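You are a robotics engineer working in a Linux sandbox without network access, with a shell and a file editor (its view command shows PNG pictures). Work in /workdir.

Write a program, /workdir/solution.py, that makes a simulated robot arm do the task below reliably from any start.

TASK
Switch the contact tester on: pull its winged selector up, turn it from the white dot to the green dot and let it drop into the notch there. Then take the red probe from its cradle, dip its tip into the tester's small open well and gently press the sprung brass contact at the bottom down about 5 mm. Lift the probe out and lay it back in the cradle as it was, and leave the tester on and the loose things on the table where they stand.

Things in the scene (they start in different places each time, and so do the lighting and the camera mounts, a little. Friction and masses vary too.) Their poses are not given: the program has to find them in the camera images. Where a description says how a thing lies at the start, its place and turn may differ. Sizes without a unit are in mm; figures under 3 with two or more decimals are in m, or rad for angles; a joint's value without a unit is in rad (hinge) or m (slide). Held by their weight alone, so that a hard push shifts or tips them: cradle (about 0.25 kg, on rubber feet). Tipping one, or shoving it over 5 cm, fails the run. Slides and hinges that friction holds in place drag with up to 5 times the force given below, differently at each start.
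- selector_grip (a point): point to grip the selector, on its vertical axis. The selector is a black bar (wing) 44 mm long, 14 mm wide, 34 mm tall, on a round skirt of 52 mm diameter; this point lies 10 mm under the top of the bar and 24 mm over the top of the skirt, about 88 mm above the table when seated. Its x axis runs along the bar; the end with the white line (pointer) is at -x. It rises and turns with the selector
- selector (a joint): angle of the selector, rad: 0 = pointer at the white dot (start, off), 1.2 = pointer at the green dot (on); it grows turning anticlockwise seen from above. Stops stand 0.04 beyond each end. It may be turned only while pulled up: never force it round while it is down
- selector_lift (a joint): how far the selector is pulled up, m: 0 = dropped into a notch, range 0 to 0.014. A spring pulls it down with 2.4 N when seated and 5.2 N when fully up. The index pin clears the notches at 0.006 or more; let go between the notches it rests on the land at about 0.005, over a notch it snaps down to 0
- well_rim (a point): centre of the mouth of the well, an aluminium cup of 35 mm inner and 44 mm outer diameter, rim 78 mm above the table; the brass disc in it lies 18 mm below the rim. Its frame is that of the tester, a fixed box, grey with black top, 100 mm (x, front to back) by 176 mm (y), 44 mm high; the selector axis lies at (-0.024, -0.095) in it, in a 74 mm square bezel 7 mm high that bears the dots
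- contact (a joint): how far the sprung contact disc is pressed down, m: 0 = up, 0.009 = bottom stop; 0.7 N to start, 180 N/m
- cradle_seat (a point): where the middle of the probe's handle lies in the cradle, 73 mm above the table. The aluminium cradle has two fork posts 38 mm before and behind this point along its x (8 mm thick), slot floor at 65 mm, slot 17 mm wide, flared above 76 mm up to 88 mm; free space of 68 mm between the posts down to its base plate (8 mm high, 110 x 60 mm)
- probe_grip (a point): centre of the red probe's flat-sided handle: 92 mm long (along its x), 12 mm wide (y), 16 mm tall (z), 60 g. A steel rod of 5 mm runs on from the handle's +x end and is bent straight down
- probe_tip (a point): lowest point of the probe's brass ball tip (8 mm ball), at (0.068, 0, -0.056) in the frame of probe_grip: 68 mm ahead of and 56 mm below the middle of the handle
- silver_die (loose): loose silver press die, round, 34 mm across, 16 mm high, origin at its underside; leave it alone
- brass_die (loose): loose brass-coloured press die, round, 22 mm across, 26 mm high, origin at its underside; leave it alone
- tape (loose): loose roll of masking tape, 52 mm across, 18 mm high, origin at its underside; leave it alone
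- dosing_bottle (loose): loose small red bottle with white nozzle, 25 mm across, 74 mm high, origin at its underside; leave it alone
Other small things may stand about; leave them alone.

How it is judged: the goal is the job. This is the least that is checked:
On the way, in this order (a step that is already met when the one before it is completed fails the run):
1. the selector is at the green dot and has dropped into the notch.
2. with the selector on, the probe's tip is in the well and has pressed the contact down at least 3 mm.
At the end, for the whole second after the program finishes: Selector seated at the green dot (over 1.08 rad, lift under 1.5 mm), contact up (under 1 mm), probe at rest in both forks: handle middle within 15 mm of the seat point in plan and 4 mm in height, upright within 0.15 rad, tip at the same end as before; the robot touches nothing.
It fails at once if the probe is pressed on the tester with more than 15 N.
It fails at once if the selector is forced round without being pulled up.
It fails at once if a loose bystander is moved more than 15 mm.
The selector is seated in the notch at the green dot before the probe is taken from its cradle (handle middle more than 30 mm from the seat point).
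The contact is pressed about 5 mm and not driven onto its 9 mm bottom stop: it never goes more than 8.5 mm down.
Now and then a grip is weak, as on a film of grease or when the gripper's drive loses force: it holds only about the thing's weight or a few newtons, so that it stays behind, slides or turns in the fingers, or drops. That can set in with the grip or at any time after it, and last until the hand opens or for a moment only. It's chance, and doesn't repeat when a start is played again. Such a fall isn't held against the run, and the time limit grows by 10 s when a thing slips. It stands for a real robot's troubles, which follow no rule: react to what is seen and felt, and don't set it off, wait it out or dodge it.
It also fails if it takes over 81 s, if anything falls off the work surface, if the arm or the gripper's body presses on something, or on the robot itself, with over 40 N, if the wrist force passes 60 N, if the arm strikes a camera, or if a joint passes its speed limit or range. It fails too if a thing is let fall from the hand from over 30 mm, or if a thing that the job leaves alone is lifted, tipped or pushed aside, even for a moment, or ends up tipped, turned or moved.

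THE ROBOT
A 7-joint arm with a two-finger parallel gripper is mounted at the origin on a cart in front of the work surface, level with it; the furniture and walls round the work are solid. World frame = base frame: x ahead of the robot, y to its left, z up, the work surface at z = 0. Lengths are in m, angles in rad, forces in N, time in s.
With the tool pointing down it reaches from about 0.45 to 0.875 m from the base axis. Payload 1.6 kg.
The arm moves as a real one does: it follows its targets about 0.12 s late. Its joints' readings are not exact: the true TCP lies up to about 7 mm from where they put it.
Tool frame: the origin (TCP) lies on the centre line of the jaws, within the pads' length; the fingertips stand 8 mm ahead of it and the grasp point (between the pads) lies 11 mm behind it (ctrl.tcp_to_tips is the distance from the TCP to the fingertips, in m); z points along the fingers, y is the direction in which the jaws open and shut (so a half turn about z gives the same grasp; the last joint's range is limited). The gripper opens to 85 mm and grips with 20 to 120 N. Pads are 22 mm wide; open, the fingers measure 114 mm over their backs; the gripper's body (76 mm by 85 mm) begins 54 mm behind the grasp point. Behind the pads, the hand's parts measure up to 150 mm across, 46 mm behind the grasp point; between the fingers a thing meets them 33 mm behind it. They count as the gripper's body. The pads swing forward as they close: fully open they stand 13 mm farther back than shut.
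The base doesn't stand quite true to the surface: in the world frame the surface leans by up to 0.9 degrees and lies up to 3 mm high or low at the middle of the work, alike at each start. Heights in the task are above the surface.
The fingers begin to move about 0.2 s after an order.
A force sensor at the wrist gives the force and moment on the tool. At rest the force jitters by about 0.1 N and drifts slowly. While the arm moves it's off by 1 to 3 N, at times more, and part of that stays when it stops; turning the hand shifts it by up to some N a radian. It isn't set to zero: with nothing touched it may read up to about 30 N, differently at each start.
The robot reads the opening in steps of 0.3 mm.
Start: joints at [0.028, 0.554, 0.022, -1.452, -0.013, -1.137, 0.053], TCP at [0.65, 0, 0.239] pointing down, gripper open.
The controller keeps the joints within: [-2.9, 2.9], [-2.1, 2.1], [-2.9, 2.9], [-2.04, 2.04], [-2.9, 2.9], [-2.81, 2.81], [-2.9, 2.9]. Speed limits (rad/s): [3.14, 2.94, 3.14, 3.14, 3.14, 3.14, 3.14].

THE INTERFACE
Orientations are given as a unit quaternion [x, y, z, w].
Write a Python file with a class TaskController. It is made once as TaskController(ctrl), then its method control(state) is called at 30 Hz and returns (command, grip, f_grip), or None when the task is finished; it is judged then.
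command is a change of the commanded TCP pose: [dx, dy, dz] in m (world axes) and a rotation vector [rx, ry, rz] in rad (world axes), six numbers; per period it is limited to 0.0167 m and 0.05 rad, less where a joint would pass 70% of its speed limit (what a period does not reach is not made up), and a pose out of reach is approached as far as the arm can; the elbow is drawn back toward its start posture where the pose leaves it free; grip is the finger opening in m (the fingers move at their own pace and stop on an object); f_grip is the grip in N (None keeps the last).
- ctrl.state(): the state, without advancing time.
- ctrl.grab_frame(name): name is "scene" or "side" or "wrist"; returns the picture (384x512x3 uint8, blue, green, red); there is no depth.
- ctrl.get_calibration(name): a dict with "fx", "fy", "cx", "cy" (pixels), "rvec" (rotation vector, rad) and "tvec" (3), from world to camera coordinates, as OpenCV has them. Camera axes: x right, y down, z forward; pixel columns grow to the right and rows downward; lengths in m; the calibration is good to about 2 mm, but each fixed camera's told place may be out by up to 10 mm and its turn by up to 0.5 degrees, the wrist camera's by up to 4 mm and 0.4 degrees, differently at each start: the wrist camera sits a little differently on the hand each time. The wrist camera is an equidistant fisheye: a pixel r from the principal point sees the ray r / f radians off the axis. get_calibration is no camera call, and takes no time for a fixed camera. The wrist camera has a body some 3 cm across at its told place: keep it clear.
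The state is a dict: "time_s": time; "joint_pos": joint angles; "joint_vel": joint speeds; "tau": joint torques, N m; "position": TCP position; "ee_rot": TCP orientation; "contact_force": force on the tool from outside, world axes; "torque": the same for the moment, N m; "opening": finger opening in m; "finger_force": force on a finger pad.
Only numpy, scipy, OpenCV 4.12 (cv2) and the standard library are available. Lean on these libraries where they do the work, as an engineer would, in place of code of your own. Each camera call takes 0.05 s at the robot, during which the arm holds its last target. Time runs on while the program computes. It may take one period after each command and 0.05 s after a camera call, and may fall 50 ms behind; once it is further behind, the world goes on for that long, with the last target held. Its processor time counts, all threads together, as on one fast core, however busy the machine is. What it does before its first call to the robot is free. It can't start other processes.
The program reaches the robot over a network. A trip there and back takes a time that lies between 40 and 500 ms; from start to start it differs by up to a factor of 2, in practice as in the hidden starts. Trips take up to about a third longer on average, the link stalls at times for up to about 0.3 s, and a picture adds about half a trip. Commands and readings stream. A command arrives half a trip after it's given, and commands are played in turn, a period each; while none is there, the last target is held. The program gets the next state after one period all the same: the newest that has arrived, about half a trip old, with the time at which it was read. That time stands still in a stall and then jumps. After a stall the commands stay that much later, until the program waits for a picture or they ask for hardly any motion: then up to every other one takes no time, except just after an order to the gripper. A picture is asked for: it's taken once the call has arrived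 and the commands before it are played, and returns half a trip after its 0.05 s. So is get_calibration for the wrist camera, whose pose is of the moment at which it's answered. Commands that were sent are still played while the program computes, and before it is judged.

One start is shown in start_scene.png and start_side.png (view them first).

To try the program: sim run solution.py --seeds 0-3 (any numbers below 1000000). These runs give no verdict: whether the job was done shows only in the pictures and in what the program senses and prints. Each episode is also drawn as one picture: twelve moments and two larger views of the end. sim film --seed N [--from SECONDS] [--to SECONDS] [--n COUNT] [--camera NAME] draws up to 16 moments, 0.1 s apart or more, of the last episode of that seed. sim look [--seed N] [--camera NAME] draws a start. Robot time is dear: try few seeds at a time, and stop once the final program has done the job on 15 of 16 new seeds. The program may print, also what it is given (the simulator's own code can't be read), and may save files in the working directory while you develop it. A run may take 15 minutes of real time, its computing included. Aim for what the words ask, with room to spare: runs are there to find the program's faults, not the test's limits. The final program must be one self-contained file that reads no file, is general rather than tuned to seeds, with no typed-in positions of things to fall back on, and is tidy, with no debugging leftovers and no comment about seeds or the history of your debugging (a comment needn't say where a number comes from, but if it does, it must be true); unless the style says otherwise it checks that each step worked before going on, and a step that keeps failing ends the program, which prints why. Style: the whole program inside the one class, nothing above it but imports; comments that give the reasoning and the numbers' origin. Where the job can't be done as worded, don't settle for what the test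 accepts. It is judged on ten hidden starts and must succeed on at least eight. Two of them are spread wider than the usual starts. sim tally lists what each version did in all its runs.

```bash
cd /workdir; ls -la; sim --help; nproc; python3 --version
```

View /workdir/start_scene.png

View /workdir/start_side.png

```text
total 640
drwxr-xr-x  3 agent agent   4096 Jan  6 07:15 .
drwxr-xr-x 23 root  root    4096 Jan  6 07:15 ..
drwxr-xr-x  2 agent agent   4096 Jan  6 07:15 pics
-rw-r--r--  1 agent agent 362515 Jan  1  1970 start_scene.png
-rw-r--r--  1 agent agent 276672 Jan  1  1970 start_side.png
usage: sim [-h] {run,look,film,tally} ...

positional arguments:
  {run,look,film,tally}

options:
  -h, --help            show this help message and exit
4
Python 3.13.15
```

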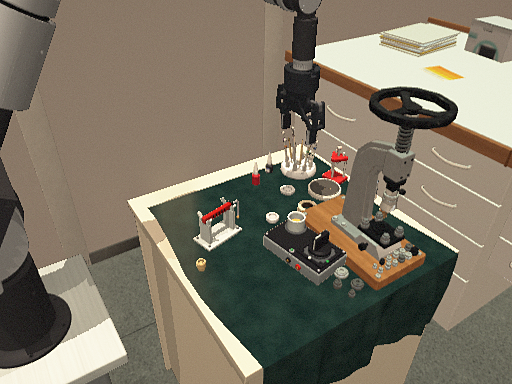

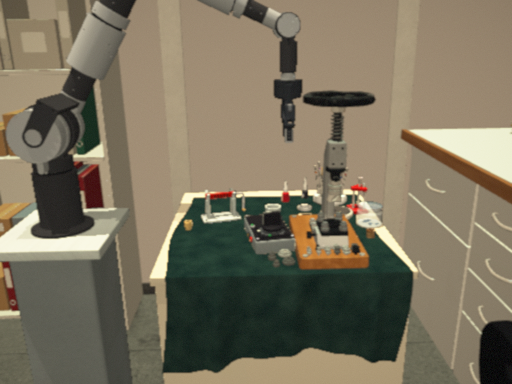

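```bash
cd /workdir; sim run --help; sim look --help; sim film --help; sim tally; ls pics; python3 -c "import cv2, scipy, numpy; print(cv2.__version__, scipy.__version__, numpy.__version__)"; pip list 2>/dev/null
```

```text
usage: sim run [-h] [--seeds SEEDS] [--film] program

positional arguments:
  program

options:
  -h, --help     show this help message and exit
  --seeds SEEDS
  --film
usage: sim look [-h] [--seed SEED] [--camera CAMERA]

options:
  -h, --help       show this help message and exit
  --seed SEED
  --camera CAMERA
usage: sim film [-h] [--seed SEED] [--from START] [--to STOP] [--n N]
                [--camera CAMERA]

options:
  -h, --help       show this help message and exit
  --seed SEED
  --from START
  --to STOP
  --n N
  --camera CAMERA
no runs yet
4.12.0 1.16.1 2.3.5
```

```bash
cd /workdir; for s in 0 1 2 3 4 5; do sim look --seed $s; done; sim look --seed 0 --camera wrist; ls -la pics
```

```text
picture: /workdir/pics/look_1.png
picture: /workdir/pics/look_2.png
picture: /workdir/pics/look_3.png
picture: /workdir/pics/look_4.png
picture: /workdir/pics/look_5.png
picture: /workdir/pics/look_6.png
picture: /workdir/pics/look_7.png
total 2468
drwxr-xr-x 2 agent agent   4096 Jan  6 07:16 .
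drwxr-xr-x 3 agent agent   4096 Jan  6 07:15 ..
-rw-r--r-- 1 agent agent 354048 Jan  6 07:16 look_1.png
-rw-r--r-- 1 agent agent 361054 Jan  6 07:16 look_2.png
-rw-r--r-- 1 agent agent 361490 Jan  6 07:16 look_3.png
-rw-r--r-- 1 agent agent 362395 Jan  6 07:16 look_4.png
-rw-r--r-- 1 agent agent 362677 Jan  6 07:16 look_5.png
-rw-r--r-- 1 agent agent 366598 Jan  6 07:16 look_6.png
-rw-r--r-- 1 agent agent 332933 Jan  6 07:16 look_7.png
```

```bash
cd /workdir; python3 -c "
import cv2,numpy as np
im=[cv2.imread(f'pics/look_{i}.png') for i in range(1,7)]
print(im[0].shape)
im=[cv2.resize(i[90:330,130:470],None,fx=2,fy=2,interpolation=cv2.INTER_CUBIC) for i in im]
cv2.imwrite('m.png',np.vstack([np.hstack(im[:3]),np.hstack(im[3:])]))
cv2.imwrite('w.png',cv2.resize(cv2.imread('pics/look_7.png'),None,fx=2.5,fy=2.5,interpolation=cv2.INTER_CUBIC))
"
```

View /workdir/m.png

View /workdir/w.png

```text
(384, 512, 3)
```

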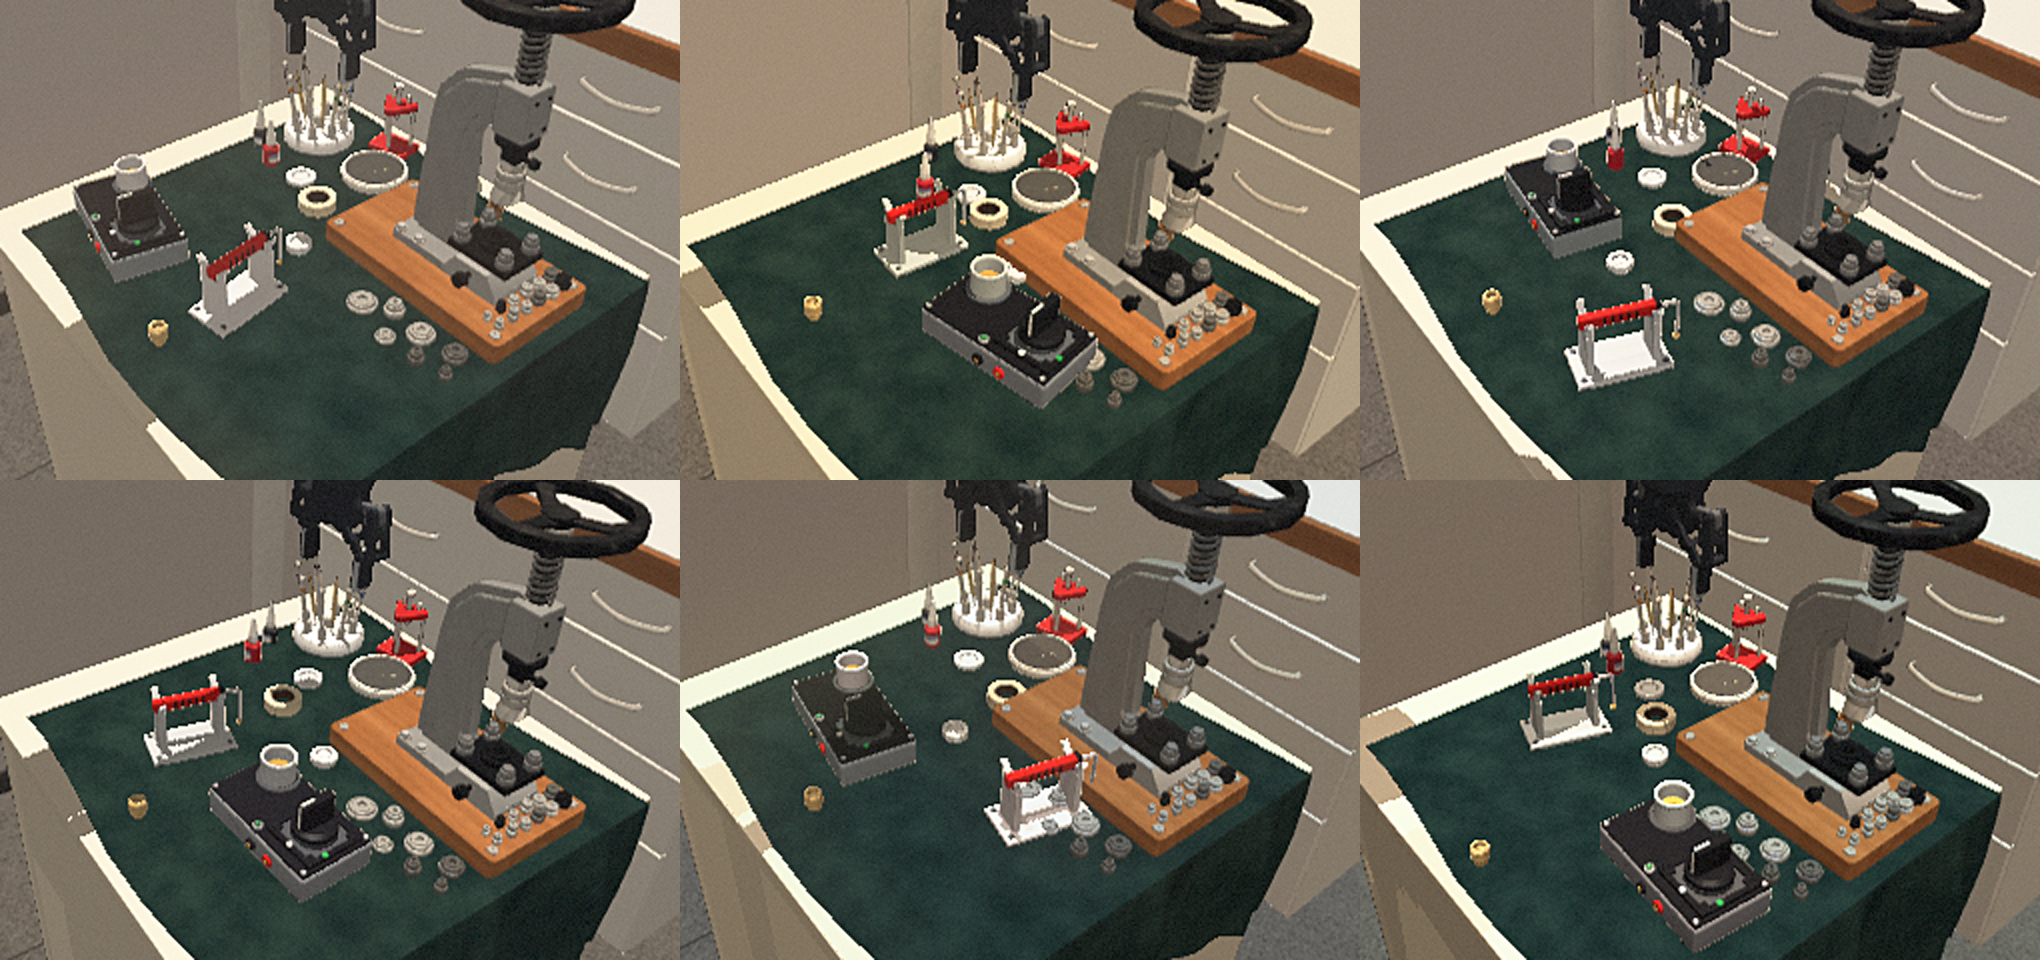

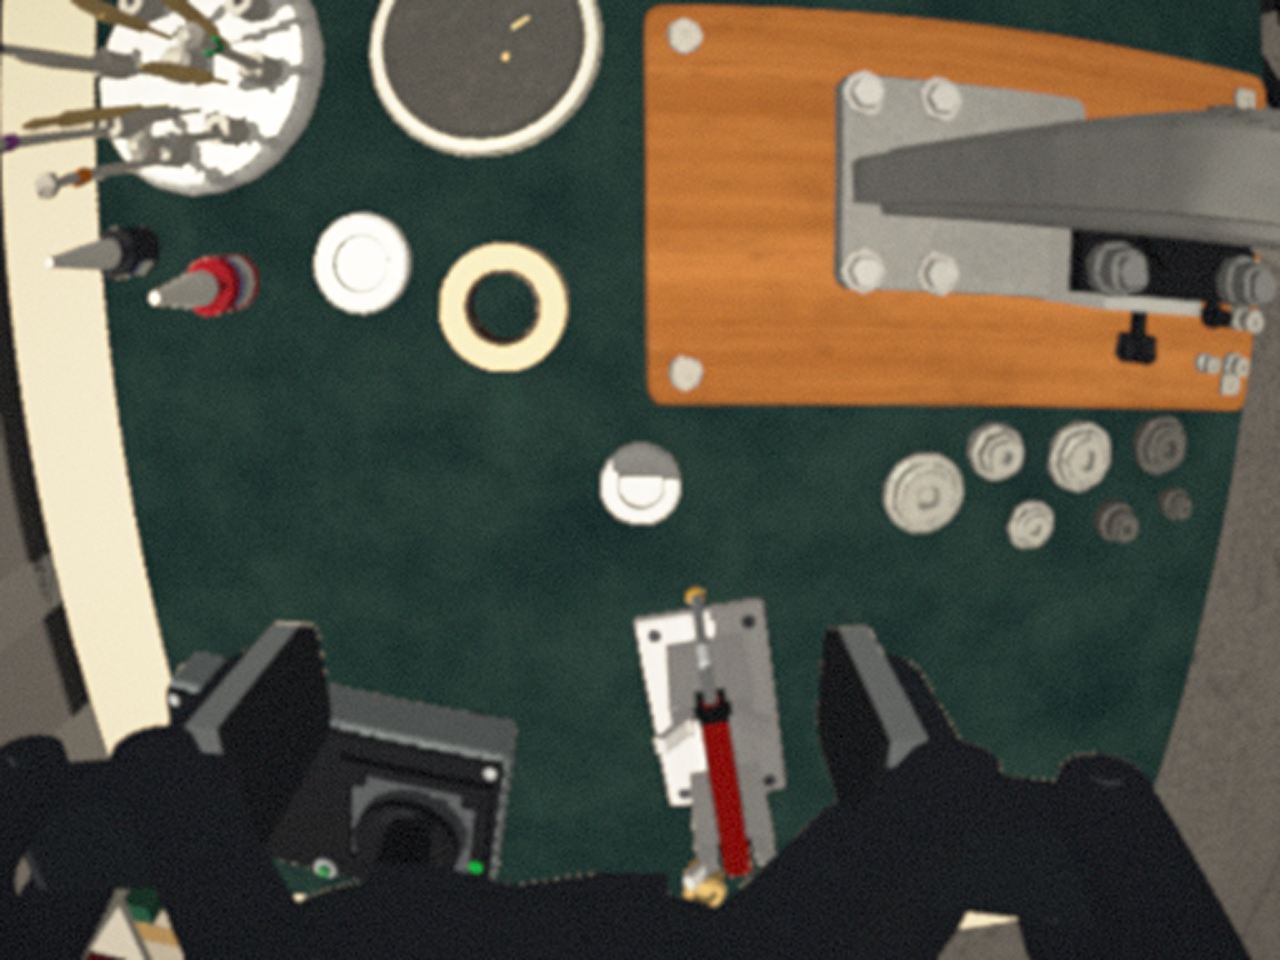

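```bash
cd /workdir; mkdir -p data dev; cat > dev/survey.py <<'E'
import numpy as np, cv2, pickle, time, os
from scipy.spatial.transform import Rotation as R
class TaskController:
    def __init__(s, ctrl):
        s.c=ctrl; s.g=s.run(); s.log=[]; s.pics=[]; s.grip=0.085
    def control(s, st):
        s.st=st; s.log.append((dict(st), getattr(s,'p',None)))
        try: return next(s.g)
        except StopIteration:
            n=len(os.listdir('/workdir/data'))
            pickle.dump((s.log,s.pics),open(f'/workdir/data/survey{n}.pkl','wb')); return None
    def snap(s,n):
        t=s.c.state()['time_s']; im=s.c.grab_frame(n); t1=s.c.state()['time_s']; cal=s.c.get_calibration(n); st=s.c.state()
        s.pics.append((n,im,cal,st)); print(n,t,t1,st['time_s'])
    def move(s,p,r,T):
        p0,r0=s.p.copy(),s.r; dr=(r*r0.inv()).as_rotvec(); n=int(T*30); f0=0
        for i in range(1,n+1):
            u=i/n; f=u**3*(10-15*u+6*u*u)
            s.p=p0+(p-p0)*f
            yield np.r_[(p-p0)*(f-f0),dr*(f-f0)],s.grip,30
            f0=f
        s.r=r
    def wait(s,T):
        for i in range(int(T*30)): yield np.zeros(6),s.grip,30
    def run(s):
        s.p=np.array(s.st['position']); s.r=R.from_quat(s.st['ee_rot']); r0=s.r
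        print(s.st, s.c.tcp_to_tips, [a for a in dir(s.c) if a[0]!='_'])
        for n in('scene','side','wrist'): s.snap(n); print(s.pics[-1][2])
        yield from s.wait(1)
        for p,y in(([.5,0,.25],0),([.48,.13,.2],0),([.48,-.1,.2],0)):
            yield from s.move(np.array(p),R.from_rotvec([0,0,y])*r0,1.5); yield from s.wait(.7); s.snap('wrist')
        s.grip=0.014; yield from s.wait(1.5); s.snap('wrist')
        s.grip=0.0; yield from s.wait(1); s.snap('wrist');s.snap('scene');s.snap('side')
        for k in range(3):
            yield from s.move(s.p+[0,0,-.004],s.r,.5); yield from s.wait(1)
        yield from s.move(s.p+[0,0,-.01],s.r,3); yield from s.wait(1)
        yield from s.move(s.p+[0,0,.022],s.r,1); yield from s.wait(1)
        yield from s.move(s.p,R.from_rotvec([0,0,1.2])*r0,2); yield from s.wait(1);s.snap('wrist')
E
sim run dev/survey.py --seeds 1
```

```text
seed 1: ran (28.07 s)
  peaks (forces smoothed over 0.04 s; joint_speed as a share of its limit): {'wrist_N': 0.64, 'joint_speed': 0.31}
  printed:
    {'time_s': 0.0, 'joint_pos': array([ 0.02819355,  0.55372512,  0.02247096, -1.45253436, -0.01291791,
           -1.13655279,  0.05279106]), 'joint_vel': array([-1.09201303e-03, -2.71231420e-06,  1.41528972e-03,  1.36946501e-03,
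            4.93675777e-04,  8.53177552e-04,  5.29829935e-04]), 'tau': array([ 2.07870763e-01, -4.62960280e+01, -1.71802178e+00,  1.25074773e+01,
           -5.24145053e-01, -5.18458291e-02,  5.12694339e-03]), 'position': array([6.49520885e-01, 5.26792568e-05, 2.38859194e-01]), 'ee_rot': array([ 9.99999852e-01,  7.05399287e-05, -5.39073000e-04, -2.30303102e-05]), 'contact_force': array([ 1.30034829, -8.23491432, -3.74252682]), 'torque': array([-0.01925844,  0.04036024, -0.12104306]), 'finger_force': 0.0, 'opening': 0.085514} 0.008 ['PlanningError', 'get_calibration', 'grab_frame', 'state', 'tcp_to_tips']
    scene 0.0 0.1667 0.1667
    {'fx': 426.96140981829984, 'fy': 426.96140981829984, 'cx': 258.55329634933844, 'cy': 196.79392451869944, 'rvec': array([ 2.11455205, -0.69257359,  0.36477781]), 'tvec': array([-0.46710123,  0.27273757,  0.79363515])}
    side 0.1667 0.375 0.375
    {'fx': 459.436668847841, 'fy': 459.436668847841, 'cx': 260.01759594823005, 'cy': 193.64587944808008, 'rvec': array([ 1.90784732, -0.03193669,  0.02602932]), 'tvec': array([-0.56693701,  0.05890114,  1.32090244])}
    wrist 0.375 0.6 0.7083
    {'fx': 349.060237266512, 'fy': 349.060237266512, 'cx': 259.3483593787247, 'cy': 189.6988983655149, 'rvec': array([-2.07122789,  2.06983505,  0.29250811]), 'tvec': array([-0.0160153 ,  0.58737451,  0.55968378])}
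    wrist 3.9167 4.1417 4.2417
    wrist 6.45 6.6583 6.7667
    wrist 8.975 9.1833 9.3
    wrist 10.8 11.0083 11.125
    wrist 12.125 12.3333 12.45
    scene 12.45 12.6667 12.6667
    side 12.6667 12.8917 12.8917
    wrist 26.3833 26.6083 26.725
seed 1 drawn, picture: /workdir/pics/film_1_1.png
1 run
```

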